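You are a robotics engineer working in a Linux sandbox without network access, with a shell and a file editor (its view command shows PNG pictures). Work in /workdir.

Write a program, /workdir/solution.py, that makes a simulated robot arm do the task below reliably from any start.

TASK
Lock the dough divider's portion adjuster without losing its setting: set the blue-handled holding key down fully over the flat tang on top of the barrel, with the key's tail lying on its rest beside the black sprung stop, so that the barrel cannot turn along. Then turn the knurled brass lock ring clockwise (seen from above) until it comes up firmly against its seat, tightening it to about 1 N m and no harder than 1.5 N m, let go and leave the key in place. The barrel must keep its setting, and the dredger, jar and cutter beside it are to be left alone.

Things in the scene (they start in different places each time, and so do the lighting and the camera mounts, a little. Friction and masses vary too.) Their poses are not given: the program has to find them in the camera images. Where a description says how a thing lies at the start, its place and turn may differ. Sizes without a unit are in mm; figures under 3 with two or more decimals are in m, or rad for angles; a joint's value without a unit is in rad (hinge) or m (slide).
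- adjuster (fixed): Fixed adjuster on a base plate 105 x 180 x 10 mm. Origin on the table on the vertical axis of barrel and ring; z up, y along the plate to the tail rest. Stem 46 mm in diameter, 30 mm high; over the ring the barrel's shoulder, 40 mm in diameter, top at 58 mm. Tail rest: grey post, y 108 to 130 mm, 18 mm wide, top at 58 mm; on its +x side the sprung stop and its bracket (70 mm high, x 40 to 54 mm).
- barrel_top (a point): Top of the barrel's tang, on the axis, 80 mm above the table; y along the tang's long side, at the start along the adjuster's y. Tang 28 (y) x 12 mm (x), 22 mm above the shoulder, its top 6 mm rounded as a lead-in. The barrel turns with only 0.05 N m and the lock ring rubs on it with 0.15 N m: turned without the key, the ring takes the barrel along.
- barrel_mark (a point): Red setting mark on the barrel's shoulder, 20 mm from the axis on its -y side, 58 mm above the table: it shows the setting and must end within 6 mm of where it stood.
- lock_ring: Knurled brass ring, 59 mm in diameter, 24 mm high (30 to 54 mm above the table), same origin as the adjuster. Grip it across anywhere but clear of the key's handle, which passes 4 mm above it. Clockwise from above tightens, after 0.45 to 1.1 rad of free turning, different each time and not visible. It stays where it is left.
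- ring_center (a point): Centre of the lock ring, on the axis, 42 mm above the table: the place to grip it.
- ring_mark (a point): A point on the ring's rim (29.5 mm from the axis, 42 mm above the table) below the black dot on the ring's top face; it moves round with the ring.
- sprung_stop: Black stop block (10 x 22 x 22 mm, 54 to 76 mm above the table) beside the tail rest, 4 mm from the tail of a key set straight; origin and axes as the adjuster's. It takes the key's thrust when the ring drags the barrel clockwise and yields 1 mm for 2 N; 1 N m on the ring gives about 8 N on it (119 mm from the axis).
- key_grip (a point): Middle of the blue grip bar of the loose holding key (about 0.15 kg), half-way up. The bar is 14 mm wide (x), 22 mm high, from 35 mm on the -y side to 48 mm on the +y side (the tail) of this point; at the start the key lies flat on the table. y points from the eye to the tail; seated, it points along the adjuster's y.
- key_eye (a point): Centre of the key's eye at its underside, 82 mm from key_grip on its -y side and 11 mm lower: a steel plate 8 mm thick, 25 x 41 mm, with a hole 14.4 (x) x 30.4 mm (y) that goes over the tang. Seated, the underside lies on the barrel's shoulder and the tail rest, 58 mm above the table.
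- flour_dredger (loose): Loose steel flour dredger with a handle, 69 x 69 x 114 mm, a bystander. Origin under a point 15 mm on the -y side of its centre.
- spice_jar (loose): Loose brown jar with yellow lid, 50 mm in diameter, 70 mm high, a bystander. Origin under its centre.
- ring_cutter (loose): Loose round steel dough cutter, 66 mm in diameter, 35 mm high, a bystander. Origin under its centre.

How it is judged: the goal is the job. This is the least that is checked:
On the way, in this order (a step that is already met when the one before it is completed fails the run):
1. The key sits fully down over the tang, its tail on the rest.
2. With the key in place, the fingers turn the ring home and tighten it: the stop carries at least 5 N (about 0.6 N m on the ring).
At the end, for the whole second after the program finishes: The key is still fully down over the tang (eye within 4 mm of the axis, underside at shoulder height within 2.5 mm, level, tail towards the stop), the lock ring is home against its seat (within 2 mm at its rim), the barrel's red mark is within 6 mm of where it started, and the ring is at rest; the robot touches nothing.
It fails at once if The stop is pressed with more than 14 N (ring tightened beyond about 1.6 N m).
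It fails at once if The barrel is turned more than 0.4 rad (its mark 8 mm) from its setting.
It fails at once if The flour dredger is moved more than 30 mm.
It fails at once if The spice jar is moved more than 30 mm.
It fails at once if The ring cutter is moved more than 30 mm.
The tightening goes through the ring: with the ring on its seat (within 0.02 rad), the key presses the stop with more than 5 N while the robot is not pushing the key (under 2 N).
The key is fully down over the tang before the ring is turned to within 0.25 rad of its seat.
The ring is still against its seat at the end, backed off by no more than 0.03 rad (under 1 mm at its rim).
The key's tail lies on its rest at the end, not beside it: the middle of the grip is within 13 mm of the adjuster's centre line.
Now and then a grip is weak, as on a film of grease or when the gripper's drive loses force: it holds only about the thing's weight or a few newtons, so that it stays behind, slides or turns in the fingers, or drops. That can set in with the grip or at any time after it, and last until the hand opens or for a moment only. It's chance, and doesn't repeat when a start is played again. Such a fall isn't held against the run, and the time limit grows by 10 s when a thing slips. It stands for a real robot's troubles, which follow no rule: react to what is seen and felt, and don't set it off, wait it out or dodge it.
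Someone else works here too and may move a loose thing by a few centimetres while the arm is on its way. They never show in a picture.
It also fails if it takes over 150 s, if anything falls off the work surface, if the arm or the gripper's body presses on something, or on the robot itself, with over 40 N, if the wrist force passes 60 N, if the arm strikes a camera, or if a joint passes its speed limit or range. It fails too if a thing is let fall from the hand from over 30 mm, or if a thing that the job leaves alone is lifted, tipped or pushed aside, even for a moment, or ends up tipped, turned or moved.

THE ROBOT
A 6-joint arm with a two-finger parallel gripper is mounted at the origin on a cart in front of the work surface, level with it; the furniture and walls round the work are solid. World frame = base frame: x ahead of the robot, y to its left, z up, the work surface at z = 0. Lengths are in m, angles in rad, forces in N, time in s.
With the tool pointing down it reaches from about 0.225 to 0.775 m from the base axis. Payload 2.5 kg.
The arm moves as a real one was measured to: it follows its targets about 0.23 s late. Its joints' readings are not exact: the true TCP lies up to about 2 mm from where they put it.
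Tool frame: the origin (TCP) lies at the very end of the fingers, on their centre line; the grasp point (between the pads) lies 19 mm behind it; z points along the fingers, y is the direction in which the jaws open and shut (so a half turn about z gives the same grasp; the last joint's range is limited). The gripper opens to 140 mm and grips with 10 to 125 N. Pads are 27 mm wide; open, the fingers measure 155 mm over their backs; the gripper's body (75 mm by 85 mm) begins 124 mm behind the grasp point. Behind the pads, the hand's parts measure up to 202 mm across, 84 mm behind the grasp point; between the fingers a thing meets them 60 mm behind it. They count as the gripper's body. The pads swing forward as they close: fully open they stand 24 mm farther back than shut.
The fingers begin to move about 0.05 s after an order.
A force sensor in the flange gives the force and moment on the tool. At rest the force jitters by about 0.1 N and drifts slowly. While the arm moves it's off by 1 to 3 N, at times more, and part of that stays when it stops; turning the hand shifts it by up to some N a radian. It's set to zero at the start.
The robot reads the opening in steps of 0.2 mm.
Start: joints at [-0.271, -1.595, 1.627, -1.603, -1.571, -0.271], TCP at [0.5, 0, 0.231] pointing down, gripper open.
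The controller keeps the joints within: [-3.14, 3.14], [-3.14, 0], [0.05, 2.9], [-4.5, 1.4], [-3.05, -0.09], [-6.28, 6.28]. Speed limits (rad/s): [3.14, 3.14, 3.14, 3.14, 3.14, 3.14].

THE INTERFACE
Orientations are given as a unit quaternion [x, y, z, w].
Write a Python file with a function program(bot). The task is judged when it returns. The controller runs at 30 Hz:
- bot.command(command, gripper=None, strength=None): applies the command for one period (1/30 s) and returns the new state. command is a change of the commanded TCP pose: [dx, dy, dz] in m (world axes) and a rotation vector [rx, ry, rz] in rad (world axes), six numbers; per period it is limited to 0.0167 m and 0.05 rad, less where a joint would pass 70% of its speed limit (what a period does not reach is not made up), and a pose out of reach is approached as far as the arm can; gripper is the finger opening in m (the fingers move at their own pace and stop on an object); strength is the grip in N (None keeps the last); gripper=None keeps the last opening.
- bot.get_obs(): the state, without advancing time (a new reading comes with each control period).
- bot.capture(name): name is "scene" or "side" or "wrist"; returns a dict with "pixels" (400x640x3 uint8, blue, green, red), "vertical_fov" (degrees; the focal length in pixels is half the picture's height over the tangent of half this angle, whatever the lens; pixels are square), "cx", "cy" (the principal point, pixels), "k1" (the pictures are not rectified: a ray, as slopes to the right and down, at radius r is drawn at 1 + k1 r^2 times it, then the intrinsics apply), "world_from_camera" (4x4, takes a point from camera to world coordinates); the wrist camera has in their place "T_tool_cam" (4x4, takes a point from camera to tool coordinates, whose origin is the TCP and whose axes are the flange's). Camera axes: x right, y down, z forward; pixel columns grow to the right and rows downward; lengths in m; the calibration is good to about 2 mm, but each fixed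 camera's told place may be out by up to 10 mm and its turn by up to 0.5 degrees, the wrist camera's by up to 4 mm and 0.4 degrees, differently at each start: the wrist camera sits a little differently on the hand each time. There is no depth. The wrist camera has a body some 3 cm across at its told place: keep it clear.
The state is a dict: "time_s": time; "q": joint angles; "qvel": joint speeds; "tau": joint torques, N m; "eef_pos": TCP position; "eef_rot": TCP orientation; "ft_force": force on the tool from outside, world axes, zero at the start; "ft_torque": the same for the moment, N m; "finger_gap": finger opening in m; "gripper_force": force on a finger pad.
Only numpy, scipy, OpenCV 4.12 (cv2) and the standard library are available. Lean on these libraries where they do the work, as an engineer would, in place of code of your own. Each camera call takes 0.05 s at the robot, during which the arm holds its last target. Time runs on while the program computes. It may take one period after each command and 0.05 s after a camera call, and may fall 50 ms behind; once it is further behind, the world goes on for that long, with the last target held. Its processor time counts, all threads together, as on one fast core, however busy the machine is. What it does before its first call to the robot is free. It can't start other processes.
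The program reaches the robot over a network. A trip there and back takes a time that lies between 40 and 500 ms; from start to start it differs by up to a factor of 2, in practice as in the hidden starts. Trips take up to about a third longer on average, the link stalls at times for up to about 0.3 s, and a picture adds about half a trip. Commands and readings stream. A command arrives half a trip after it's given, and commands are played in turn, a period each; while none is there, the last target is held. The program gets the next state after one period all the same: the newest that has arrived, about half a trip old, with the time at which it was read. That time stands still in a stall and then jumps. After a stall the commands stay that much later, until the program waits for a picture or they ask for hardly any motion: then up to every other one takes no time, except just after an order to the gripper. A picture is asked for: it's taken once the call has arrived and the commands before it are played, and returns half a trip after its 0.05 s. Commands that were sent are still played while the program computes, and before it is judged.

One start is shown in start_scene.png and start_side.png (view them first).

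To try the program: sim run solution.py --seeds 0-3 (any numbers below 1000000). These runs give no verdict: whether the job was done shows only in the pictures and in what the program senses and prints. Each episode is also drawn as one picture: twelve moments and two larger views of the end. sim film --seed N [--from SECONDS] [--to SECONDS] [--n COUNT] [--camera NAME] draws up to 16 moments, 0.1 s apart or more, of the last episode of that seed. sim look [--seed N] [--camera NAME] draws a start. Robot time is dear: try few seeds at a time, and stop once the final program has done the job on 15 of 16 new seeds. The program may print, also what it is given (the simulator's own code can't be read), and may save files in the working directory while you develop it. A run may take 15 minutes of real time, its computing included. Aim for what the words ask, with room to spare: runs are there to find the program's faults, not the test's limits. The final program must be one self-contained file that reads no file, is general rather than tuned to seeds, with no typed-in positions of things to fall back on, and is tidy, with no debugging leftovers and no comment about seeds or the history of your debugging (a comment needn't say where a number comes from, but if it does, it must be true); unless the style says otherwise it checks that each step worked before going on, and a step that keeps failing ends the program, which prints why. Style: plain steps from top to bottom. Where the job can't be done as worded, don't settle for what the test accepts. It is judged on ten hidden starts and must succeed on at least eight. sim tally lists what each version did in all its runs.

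View /workdir/start_scene.png

View /workdir/start_side.png

```bash
cd /workdir; ls -la; sim --help; sim run --help; sim look --help; sim film --help; nproc; python3 -V
```

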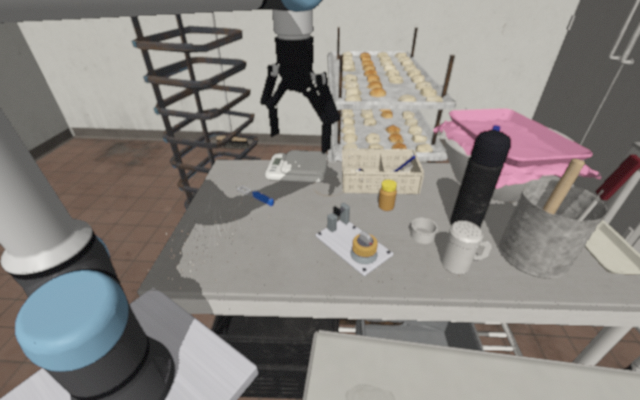

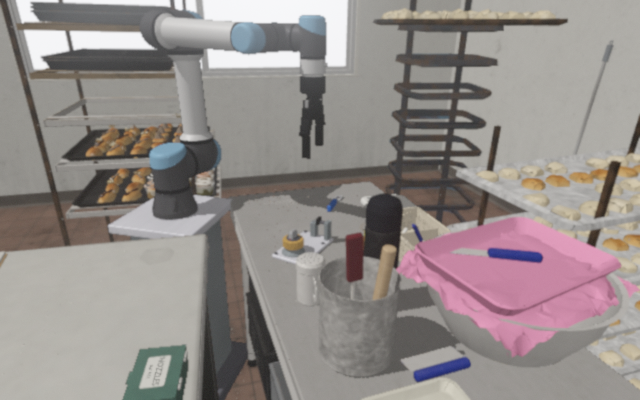

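```text
total 660
drwxr-xr-x  3 agent agent   4096 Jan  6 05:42 .
drwxr-xr-x 23 root  root    4096 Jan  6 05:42 ..
drwxr-xr-x  2 agent agent   4096 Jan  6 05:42 pics
-rw-r--r--  1 agent agent 332751 Jan  1  1970 start_scene.png
-rw-r--r--  1 agent agent 324966 Jan  1  1970 start_side.png
usage: sim [-h] {run,look,film,tally} ...

positional arguments:
  {run,look,film,tally}

options:
  -h, --help            show this help message and exit
usage: sim run [-h] [--seeds SEEDS] [--film] program

positional arguments:
  program

options:
  -h, --help     show this help message and exit
  --seeds SEEDS
  --film
usage: sim look [-h] [--seed SEED] [--camera CAMERA]

options:
  -h, --help       show this help message and exit
  --seed SEED
  --camera CAMERA
usage: sim film [-h] [--seed SEED] [--from START] [--to STOP] [--n N]
                [--camera CAMERA]

options:
  -h, --help       show this help message and exit
  --seed SEED
  --from START
  --to STOP
  --n N
  --camera CAMERA
4
Python 3.13.15
```

```bash
cd /workdir; for s in 0 1 2 3 4 5; do sim look --seed $s --camera scene; done; sim look --seed 0 --camera wrist; sim look --seed 0; ls pics
```

```text
picture: /workdir/pics/look_1.png
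picture: /workdir/pics/look_2.png
picture: /workdir/pics/look_3.png
picture: /workdir/pics/look_4.png
picture: /workdir/pics/look_5.png
picture: /workdir/pics/look_6.png
picture: /workdir/pics/look_7.png
picture: /workdir/pics/look_8.png
look_1.png
look_2.png
look_3.png
look_4.png
look_5.png
look_6.png
look_7.png
look_8.png
```

```bash
cd /workdir; python3 -c "
import cv2,numpy as np
ims=[cv2.imread(f'pics/look_{i}.png') for i in range(1,9)]
print([i.shape for i in ims])
cv2.imwrite('m.png',np.vstack([np.hstack(ims[i:i+2]) for i in (0,2,4)]))
"
```

View /workdir/m.png

View /workdir/pics/look_7.png

```text
[(400, 640, 3), (400, 640, 3), (400, 640, 3), (400, 640, 3), (400, 640, 3), (400, 640, 3), (400, 640, 3), (400, 640, 3)]
```

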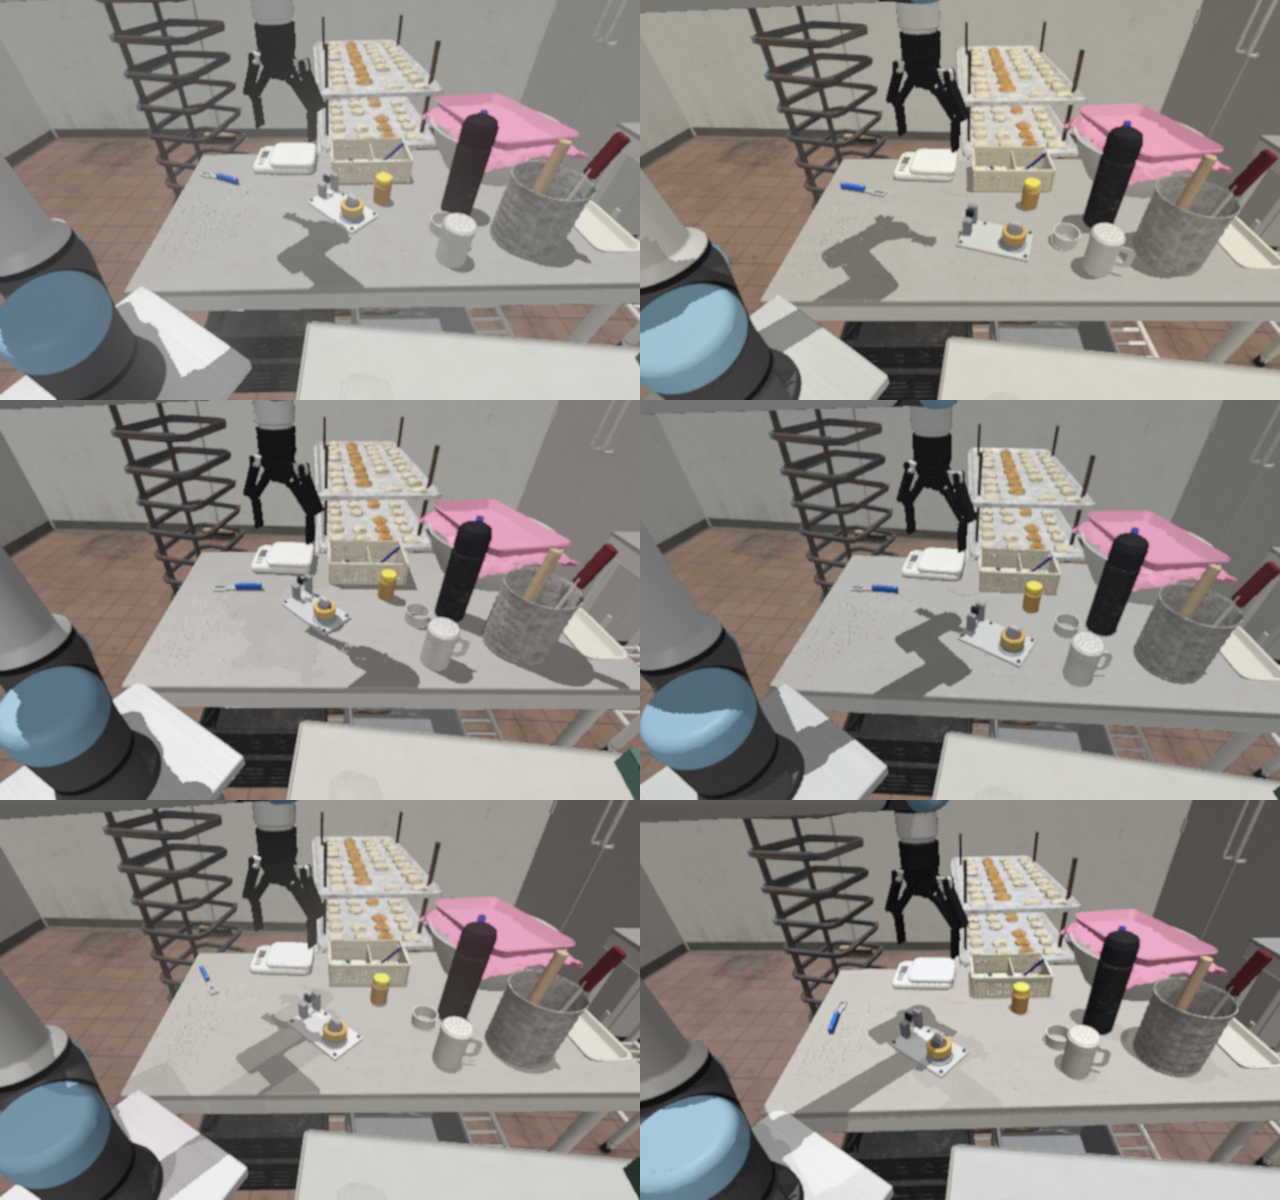

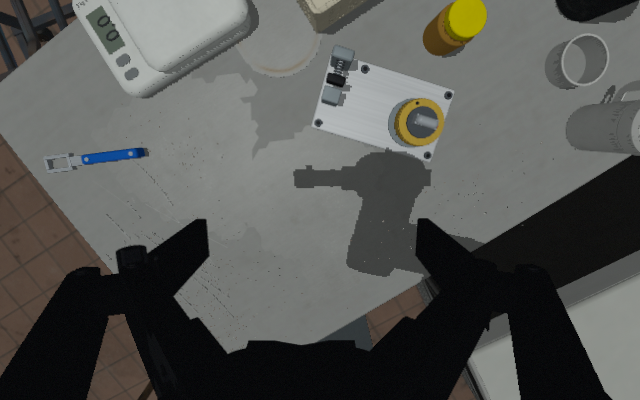

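```bash
cd /workdir; mkdir -p d; cat > probe.py <<'E'
import numpy as np, pickle, time
def program(bot):
    o=bot.get_obs(); print(o)
    out={}
    for n in ('scene','side','wrist'):
        c=bot.capture(n); out[n]=c
        print(n,{k:v for k,v in c.items() if k!='pixels'})
        print(bot.get_obs()['time_s'])
    out['obs']=o
    pickle.dump(out,open('d/p0.pkl','wb'))
    for i in range(40):
        o=bot.command([0,0,0.003 if i<10 else 0,0,0,0],gripper=0.04)
        print(round(o['time_s'],3),np.round(o['eef_pos'],4),o['finger_gap'],np.round(o['ft_force'],2),np.round(o['ft_torque'],3),o['gripper_force'])
E
sim run probe.py --seeds 0
```

```text
seed 0: ran (4.83 s)
  peaks (forces smoothed over 0.04 s; joint_speed as a share of its limit): {'wrist_N': 0.77, 'joint_speed': 0.06}
  printed:
    {'time_s': 0.0, 'q': array([-0.271308, -1.5945  ,  1.627224, -1.6035  , -1.5708  , -0.271332]), 'qvel': array([ 0.00107658, -0.00062215, -0.00248357, -0.00073631, -0.00245191,
            0.00024175]), 'tau': array([ 6.52644142e-03, -2.26157472e+01, -2.37168893e+01, -2.65004989e+00,
           -2.44766515e-03,  2.83330724e-03]), 'eef_pos': array([5.00000207e-01, 2.87629010e-06, 2.31187058e-01]), 'eef_rot': array([ 1.00000000e+00,  1.20000187e-05, -1.02838154e-05, -9.54408979e-07]), 'ft_force': array([0., 0., 0.]), 'ft_torque': array([-3.48337114e-05, -4.90121448e-04,  2.96479561e-04]), 'gripper_force': 0.0, 'finger_gap': 0.140058}
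    scene {'vertical_fov': 63.79792479347144, 'cx': 321.63062146424534, 'cy': 198.02143560122107, 'k1': 0.004626770675556489, 'world_from_camera': array([[ 0.52759247, -0.52675185,  0.66646731, -0.01665859],
           [-0.8489703 , -0.29930507,  0.43550649, -0.43474849],
           [-0.0299268 , -0.7955809 , -0.60510778,  0.5798264 ],
           [ 0.        ,  0.        ,  0.        ,  1.        ]])}
    0.4417
    side {'vertical_fov': 50.16588122347225, 'cx': 320.2180911670811, 'cy': 206.77798062522123, 'k1': 0.03598558466457312, 'world_from_camera': array([[ 0.97887386,  0.06271717, -0.19460862,  0.7974341 ],
           [ 0.20321068, -0.40368352,  0.89204542, -1.22895194],
           [-0.02261373, -0.9127465 , -0.40790004,  0.61311343],
           [ 0.        ,  0.        ,  0.        ,  1.        ]])}
    1.1
    wrist {'vertical_fov': 65.4467472934916, 'cx': 321.69324226085945, 'cy': 195.6915471432346, 'k1': -0.03244439402318121, 'T_tool_cam': array([[ 8.38083362e-04, -9.79507217e-01, -2.01407321e-01,
             6.71544177e-02],
           [ 9.99999608e-01,  8.78369395e-04, -1.10652024e-04,
             8.12998693e-03],
           [ 2.85294483e-04, -2.01407150e-01,  9.79507570e-01,
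            -2.23581806e-01],
           [ 0.00000000e+00,  0.00000000e+00,  0.00000000e+00,
             1.00000000e+00]])}
    1.725
    1.758 [0.5    0.     0.2312] 0.140058 [ 0.2  -0.33 -0.02] [-0.001  0.001 -0.006] 0.0
    1.792 [0.5    0.     0.2312] 0.140058 [ 0.07  0.24 -0.11] [-0.    -0.002 -0.005] 0.0
    1.85 [0.5    0.     0.2312] 0.140058 [ 0.3   0.52 -0.14] [-0.007  0.002 -0.001] 0.0
    1.883 [0.5    0.     0.2312] 0.140058 [ 0.26 -0.03  0.07] [-0.001  0.004  0.002] 0.0
    1.908 [0.5    0.     0.2312] 0.140058 [ 0.07 -0.1  -0.12] [-0.001 -0.001  0.003] 0.0
    1.925 [ 0.5    -0.      0.2312] 0.140058 [ 0.43  0.12 -0.17] [-0.001 -0.001  0.007] 0.0
    1.958 [0.5    0.     0.2312] 0.140058 [ 0.05 -0.13 -0.07] [ 0.001 -0.004 -0.001] 0.0
    1.992 [0.5    0.     0.2312] 0.140058 [ 0.07  0.26 -0.03] [0.005 0.001 0.   ] 0.0
    2.067 [0.5    0.     0.2312] 0.140058 [ 0.24 -0.16 -0.16] [ 0.002 -0.007 -0.004] 0.0
    2.1 [0.5    0.     0.2312] 0.140058 [ 0.12 -0.08 -0.04] [0.002 0.002 0.   ] 0.0
    2.108 [0.5    0.     0.2312] 0.140058 [-0.12  0.01 -0.08] [-0.005  0.004  0.003] 0.0
    2.125 [0.5    0.     0.2312] 0.140058 [-0.07 -0.06 -0.17] [-0.    -0.004 -0.003] 0.0
    2.158 [0.5    0.     0.2312] 0.140058 [-0.11  0.23 -0.03] [0.003 0.003 0.001] 0.0
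    2.192 [0.5    0.     0.2312] 0.140058 [-0.16 -0.11 -0.33] [-0.003 -0.001  0.002] 0.0
    2.217 [0.5    0.     0.2312] 0.13763999999999998 [-0.08 -0.04 -0.52] [-0.004 -0.016 -0.002] 0.0
    2.25 [0.4999 0.     0.2314] 0.130014 [-0.05  0.17 -0.89] [ 0.002 -0.012  0.002] 0.0
    2.283 [0.4999 0.     0.232 ] 0.12183 [-0.09  0.38 -0.79] [ 0.004 -0.005  0.003] 0.0
    2.35 [0.4999 0.     0.2343] 0.10509 [ 0.13 -0.16 -1.47] [-0.02  -0.005 -0.   ] 0.0
    2.383 [0.4999 0.     0.236 ] 0.09690599999999999 [-0.54 -0.15 -1.78] [0.001 0.003 0.004] 0.0
    2.433 [0.5   0.    0.239] 0.084258 [-0.08  0.26 -1.33] [ 0.002  0.01  -0.   ] 0.0
    2.467 [0.5    0.     0.2412] 0.076074 [ 0.02  0.53 -0.84] [0.002 0.    0.003] 0.0
    2.5 [ 0.5    -0.      0.2435] 0.067704 [-0.42 -0.08 -1.03] [-0.009 -0.002  0.001] 0.0
    2.533 [ 0.5001 -0.      0.2458] 0.059334 [-1.75 -0.07  0.25] [-0.003  0.01   0.005] 0.0
    2.567 [ 0.5001 -0.      0.2479] 0.050963999999999995 [ 0.21 -0.11 -0.09] [ 0.005 -0.013  0.001] 0.0
    2.6 [ 0.5001 -0.      0.2498] 0.042594 [-0.29 -0.21 -0.84] [-0.01   0.003 -0.   ] 0.0
    2.608 [ 0.5001 -0.      0.2503] 0.041478 [ 0.08 -0.09 -1.07] [ 0.002  0.009 -0.003] 0.0
    2.617 [ 0.5001 -0.      0.2508] 0.040734 [-0.01  0.16 -0.8 ] [ 0.002 -0.    -0.001] 0.0
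    2.65 [ 0.5001 -0.      0.2528] 0.03999 [ 0.44  0.1  -0.39] [-0.003  0.004 -0.001] 0.0
    2.683 [ 0.5001 -0.      0.2546] 0.03999 [-0.32  0.06 -0.7 ] [-0.001  0.011  0.009] 0.0
    2.75 [ 0.5001 -0.      0.2572] 0.03999 [-0.31  0.46 -0.68] [-0.007  0.01  -0.003] 0.0
    2.783 [ 0.5001 -0.      0.2582] 0.03999 [ 0.5   0.29 -1.3 ] [0.007 0.014 0.003] 0.0
    2.833 [ 0.5001 -0.      0.2592] 0.03999 [-0.01  0.27 -0.17] [-0.007  0.012 -0.001] 0.0
    2.867 [ 0.5001 -0.      0.2597] 0.03999 [-0.5  -0.27 -0.21] [-0.014  0.02   0.007] 0.0
    2.9 [ 0.5001 -0.      0.26  ] 0.03999 [ 0.26 -0.2  -0.35] [-0.007  0.     0.006] 0.0
    2.917 [ 0.5001 -0.      0.2602] 0.03999 [ 0.22  0.27 -0.59] [-0.004 -0.     0.006] 0.0
    2.942 [ 0.5    -0.      0.2604] 0.03999 [ 0.53  0.38 -0.41] [0.006 0.002 0.004] 0.0
    2.975 [ 0.5    -0.      0.2606] 0.03999 [-0.07  0.   -0.39] [ 0.014 -0.001  0.007] 0.0
    3.008 [0.5    0.     0.2607] 0.03999 [-0.07  0.07 -0.26] [0.005 0.004 0.01 ] 0.0
    3.067 [ 0.5    -0.      0.2609] 0.03999 [ 0.21  0.3  -0.54] [ 0.003 -0.006 -0.004] 0.0
    3.1 [ 0.5   -0.     0.261] 0.03999 [ 0.44  0.57 -0.58] [ 0.003 -0.012 -0.005] 0.0
seed 0 drawn, picture: /workdir/pics/film_1_0.png
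1 run
```

```bash
cd /workdir; for s in 1 2 3 4 5 6 7 8 9 10 11 12; do p=$(sim look --seed $s --camera wrist | awk '{print $2}'); cp $p d/w$s.png; done; python3 -c "
import cv2,numpy as np
ims=[cv2.imread(f'd/w{i}.png')[:280] for i in range(1,13)]
cv2.imwrite('m.png',np.vstack([np.hstack(ims[i:i+3]) for i in (0,3,6,9)]))
"
```

View /workdir/m.png

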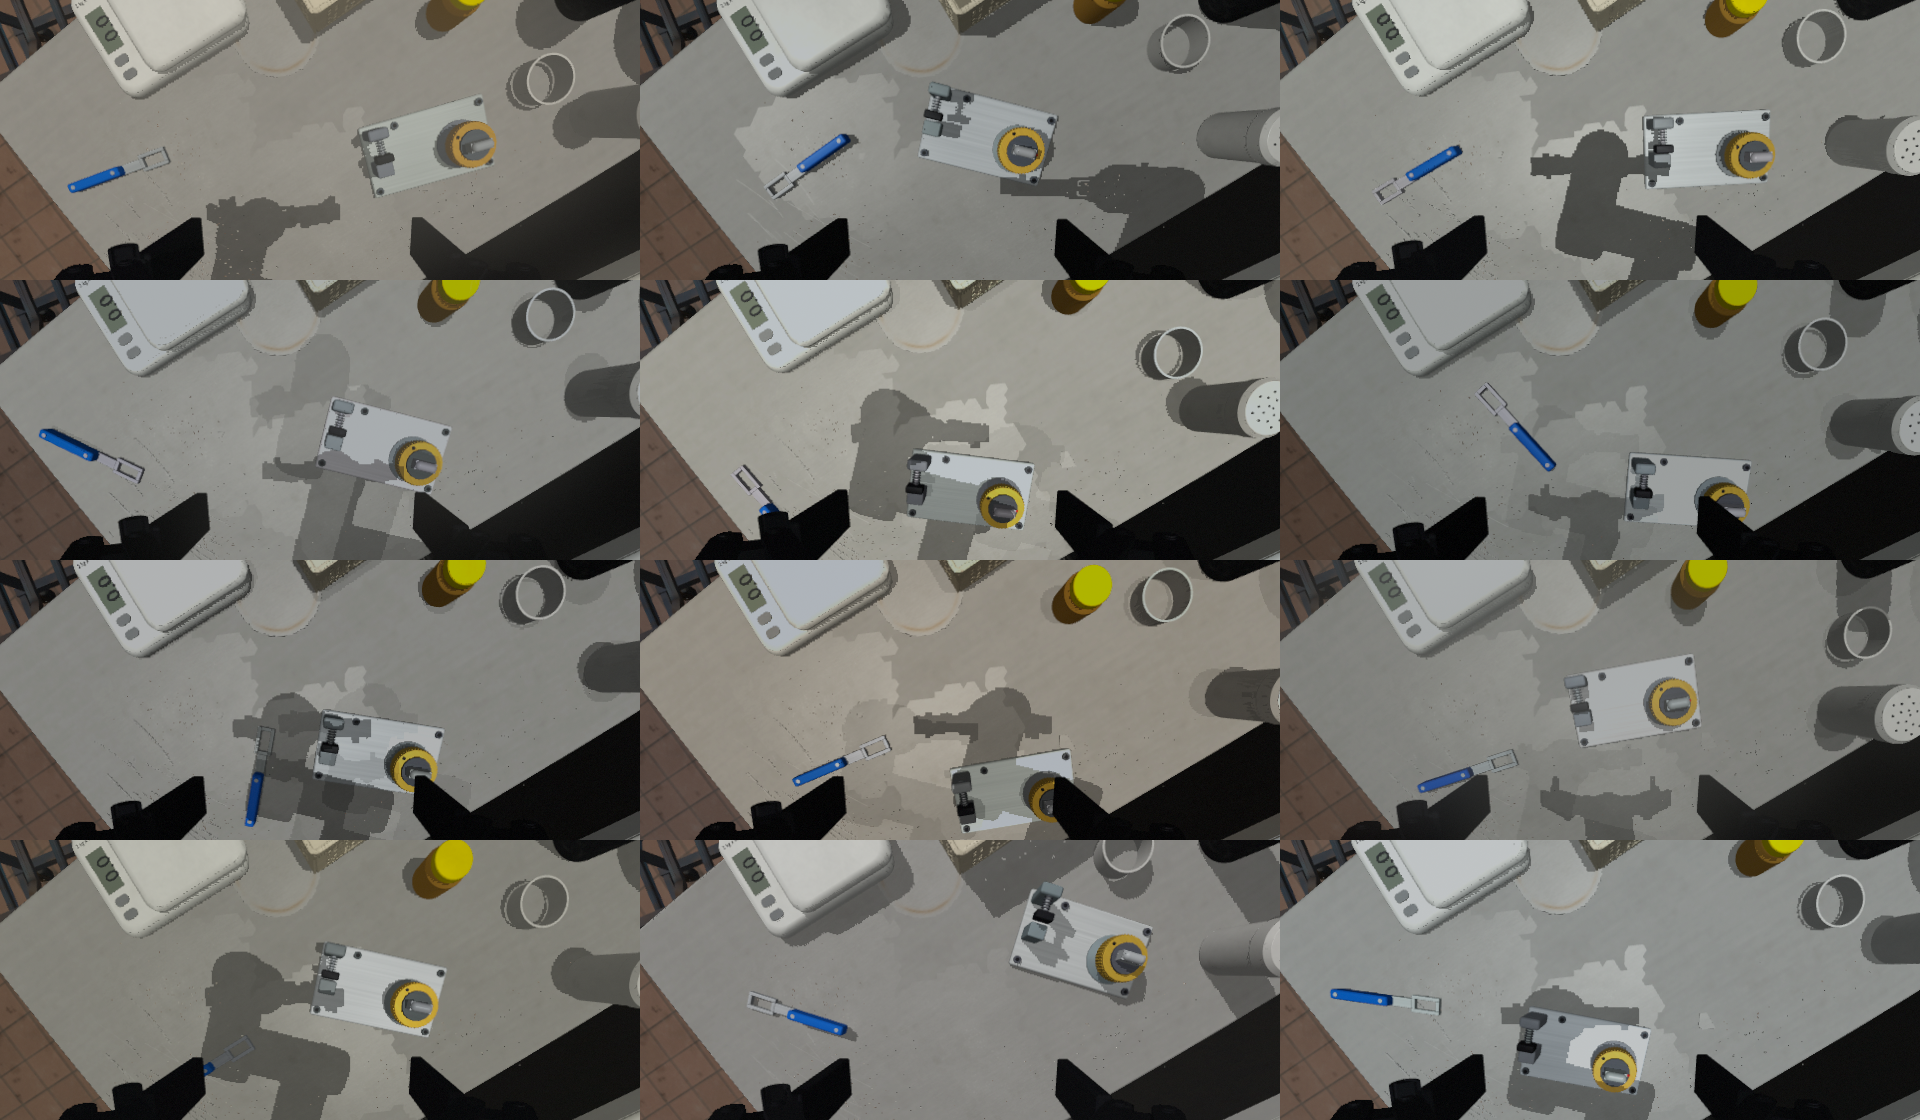

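```bash
cd /workdir; cat > probe.py <<'E'
import numpy as np, pickle, cv2
from scipy.spatial.transform import Rotation as R
def down(yaw): return R.from_euler('z',yaw)*R.from_quat([1,0,0,0])
def program(bot):
    o=bot.get_obs(); st={'p':o['eef_pos'].copy(),'r':R.from_quat(o['eef_rot'])}
    shots=[]
    def move(p,yaw,g=None):
        dp=np.array(p)-st['p']; dr=(down(yaw)*st['r'].inv()).as_rotvec()
        n=int(max(np.linalg.norm(dp)/0.008,np.linalg.norm(dr)/0.04,4)*1.5)+1
        s=np.linspace(0,1,n+1); s=3*s*s-2*s**3
        for d in np.diff(s): bot.command(np.r_[dp*d,dr*d],gripper=g)
        st['p']=np.array(p,float); st['r']=down(yaw)
        for i in range(25): o=bot.command(np.zeros(6))
        return o
    def shot():
        c=bot.capture('wrist'); o=bot.command(np.zeros(6)); c['obs']=o; shots.append(c)
        print(len(shots)-1,o['time_s'],np.round(o['eef_pos']-st['p'],5),np.round(o['ft_force'],2),np.round(o['ft_torque'],3))
        return c
    def bp(c,uv,z):
        f=200/np.tan(np.radians(c['vertical_fov']/2)); d=(np.array(uv)-[c['cx'],c['cy']])/f; x=d.copy()
        for i in range(5): x=d/(1+c['k1']*x@x)
        T=np.eye(4);T[:3,:3]=R.from_quat(c['obs']['eef_rot']).as_matrix();T[:3,3]=c['obs']['eef_pos'];T=T@c['T_tool_cam']
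        r=T[:3,:3]@np.r_[x,1]; return T[:3,3]+r*(z-T[2,3])/r[2]
    c=shot()
    ring=bp(c,(421,121),.054); rest=bp(c,(331,95),.058); k=bp(c,(113,156),.022); e=bp(c,(59,163),.008)
    print(ring,rest,k,e)
    ay=np.arctan2(*(ring-rest)[1::-1]); ky=np.arctan2(*(e-k)[1::-1]); print(ay,ky)
    move([.42,.03,.30],0); shot()
    u=(rest-ring)/np.linalg.norm(rest-ring); m=ring+u*.03
    move([m[0],m[1],.12],0); shot()
    move([m[0],m[1],.12],ay/2); shot()
    move([m[0],m[1],.12],ay); shot()
    m=ring+u*.082
    move([m[0],m[1],.10],ay); shot()
    move([k[0],k[1],.12],0,0.05)
    move([k[0],k[1],.08],ky); shot()
    move([k[0],k[1],.035],ky); shot()
    move([k[0],k[1],.006],ky); shot()
    for i in range(40):
        o=bot.command(np.zeros(6),gripper=0,strength=50)
        if i%3==0: print(o['finger_gap'],o['gripper_force'],np.round(o['ft_force'],2),np.round(o['ft_torque'],3))
    shot()
    move([k[0],k[1],.11],ky); shot()
    move([k[0],k[1],.11],0); shot()
    move([m[0],m[1],.11],ay); shot()
    move([m[0],m[1],.095],ay); shot()
    pickle.dump(shots,open('d/p1.pkl','wb'))
E
sim run probe.py --seeds 0; python3 -c "
import cv2,numpy as np,pickle
s=pickle.load(open('d/p1.pkl','rb'))
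ims=[c['pixels'] for c in s]
cv2.imwrite('m.png',np.vstack([np.hstack(ims[i:i+3]) for i in (1,4,7,11)]))
"
```

View /workdir/m.png

```text
seed 0: ran (39.03 s)
  peaks (forces smoothed over 0.04 s; joint_speed as a share of its limit): {'wrist_N': 5.34, 'joint_speed': 0.37}
  printed:
    0 0.475 [0.e+00 1.e-05 2.e-05] [ 0.03 -0.17 -0.34] [-0.004 -0.002 -0.003]
    [ 0.58086326 -0.13301155  0.054     ] [ 0.61143277 -0.01935784  0.058     ] [0.53482829 0.28517581 0.022     ] [0.52400845 0.37822983 0.008     ]
    -1.8335484162741498 1.6865513130519119
    1 2.75 [1.e-05 0.e+00 1.e-05] [-0.38  0.41 -0.9 ] [0.001 0.004 0.006]
    2 6.0833 [ 1.e-05 -0.e+00  1.e-05] [-0.26  0.35 -0.18] [0.001 0.007 0.005]
    3 8.7917 [-0.e+00  1.e-05 -1.e-05] [ 3.13 -2.18  0.28] [-0.073 -0.103 -0.03 ]
    4 11.4417 [ 0. -0.  0.] [ 2.9  -6.41  0.09] [-0.216 -0.102 -0.039]
    5 13.3333 [ 1.e-05 -0.e+00  2.e-05] [ 3.33 -6.72 -0.06] [-0.229 -0.114 -0.038]
    6 20.175 [ 0.e+00 -1.e-05  1.e-05] [-5.15 -3.87  0.59] [-0.13   0.192  0.048]
    7 22.0167 [2.e-05 1.e-05 2.e-05] [-5.53 -3.71  0.19] [-0.131  0.191  0.041]
    8 23.7833 [2.e-05 1.e-05 2.e-05] [-5.7  -3.99  0.38] [-0.137  0.202  0.046]
    0.050033999999999995 0.0 [-6.07 -3.92  0.24] [-0.138  0.2    0.046]
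    0.050033999999999995 0.0 [-5.6  -4.18  0.3 ] [-0.134  0.201  0.051]
    0.050033999999999995 0.0 [-6.13 -3.79 -0.03] [-0.134  0.201  0.045]
    0.050033999999999995 0.0 [-5.91 -4.11  0.08] [-0.139  0.199  0.049]
    0.050033999999999995 0.0 [-5.91 -4.11  0.08] [-0.139  0.199  0.049]
    0.033852 0.0 [-5.77 -4.03  0.32] [-0.138  0.196  0.043]
    0.017298 0.0 [-5.14 -3.87  0.49] [-0.12   0.085  0.045]
    0.010974 51.84505820274353 [-5.69 -4.12  3.32] [-0.146  0.084  0.045]
    0.010974 51.84538185596466 [-5.35 -4.29  3.34] [-0.141  0.083  0.043]
    0.010974 51.84465229511261 [-6.1  -3.95  3.18] [-0.138  0.091  0.047]
    0.010974 51.844918727874756 [-5.71 -4.26  3.21] [-0.138  0.091  0.04 ]
    0.010974 51.84508502483368 [-5.8  -4.    3.28] [-0.145  0.087  0.043]
    0.010974 51.84463441371918 [-5.92 -4.25  3.25] [-0.138  0.09   0.046]
    0.010974 51.843963861465454 [-5.86 -4.54  3.37] [-0.142  0.081  0.051]
    9 25.8083 [3.0e-04 8.0e-05 3.3e-04] [-5.65 -4.09  3.35] [-0.146  0.093  0.039]
    10 28.0083 [-9.0e-05 -4.0e-05 -1.4e-04] [-5.74 -4.44 -1.66] [-0.166  0.188  0.042]
    11 31.6667 [-8.0e-05 -3.0e-05 -1.3e-04] [-0.07  0.05 -1.78] [-0.004  0.027 -0.002]
    12 35.5 [-7.0e-05  6.0e-05 -1.2e-04] [ 3.43 -6.24 -1.34] [-0.181 -0.116 -0.035]
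    13 37.3 [-8.e-05  3.e-05 -1.e-04] [ 3.2  -6.48 -0.85] [-0.187 -0.113 -0.03 ]
seed 0 drawn, picture: /workdir/pics/film_2_0.png
1 run
```

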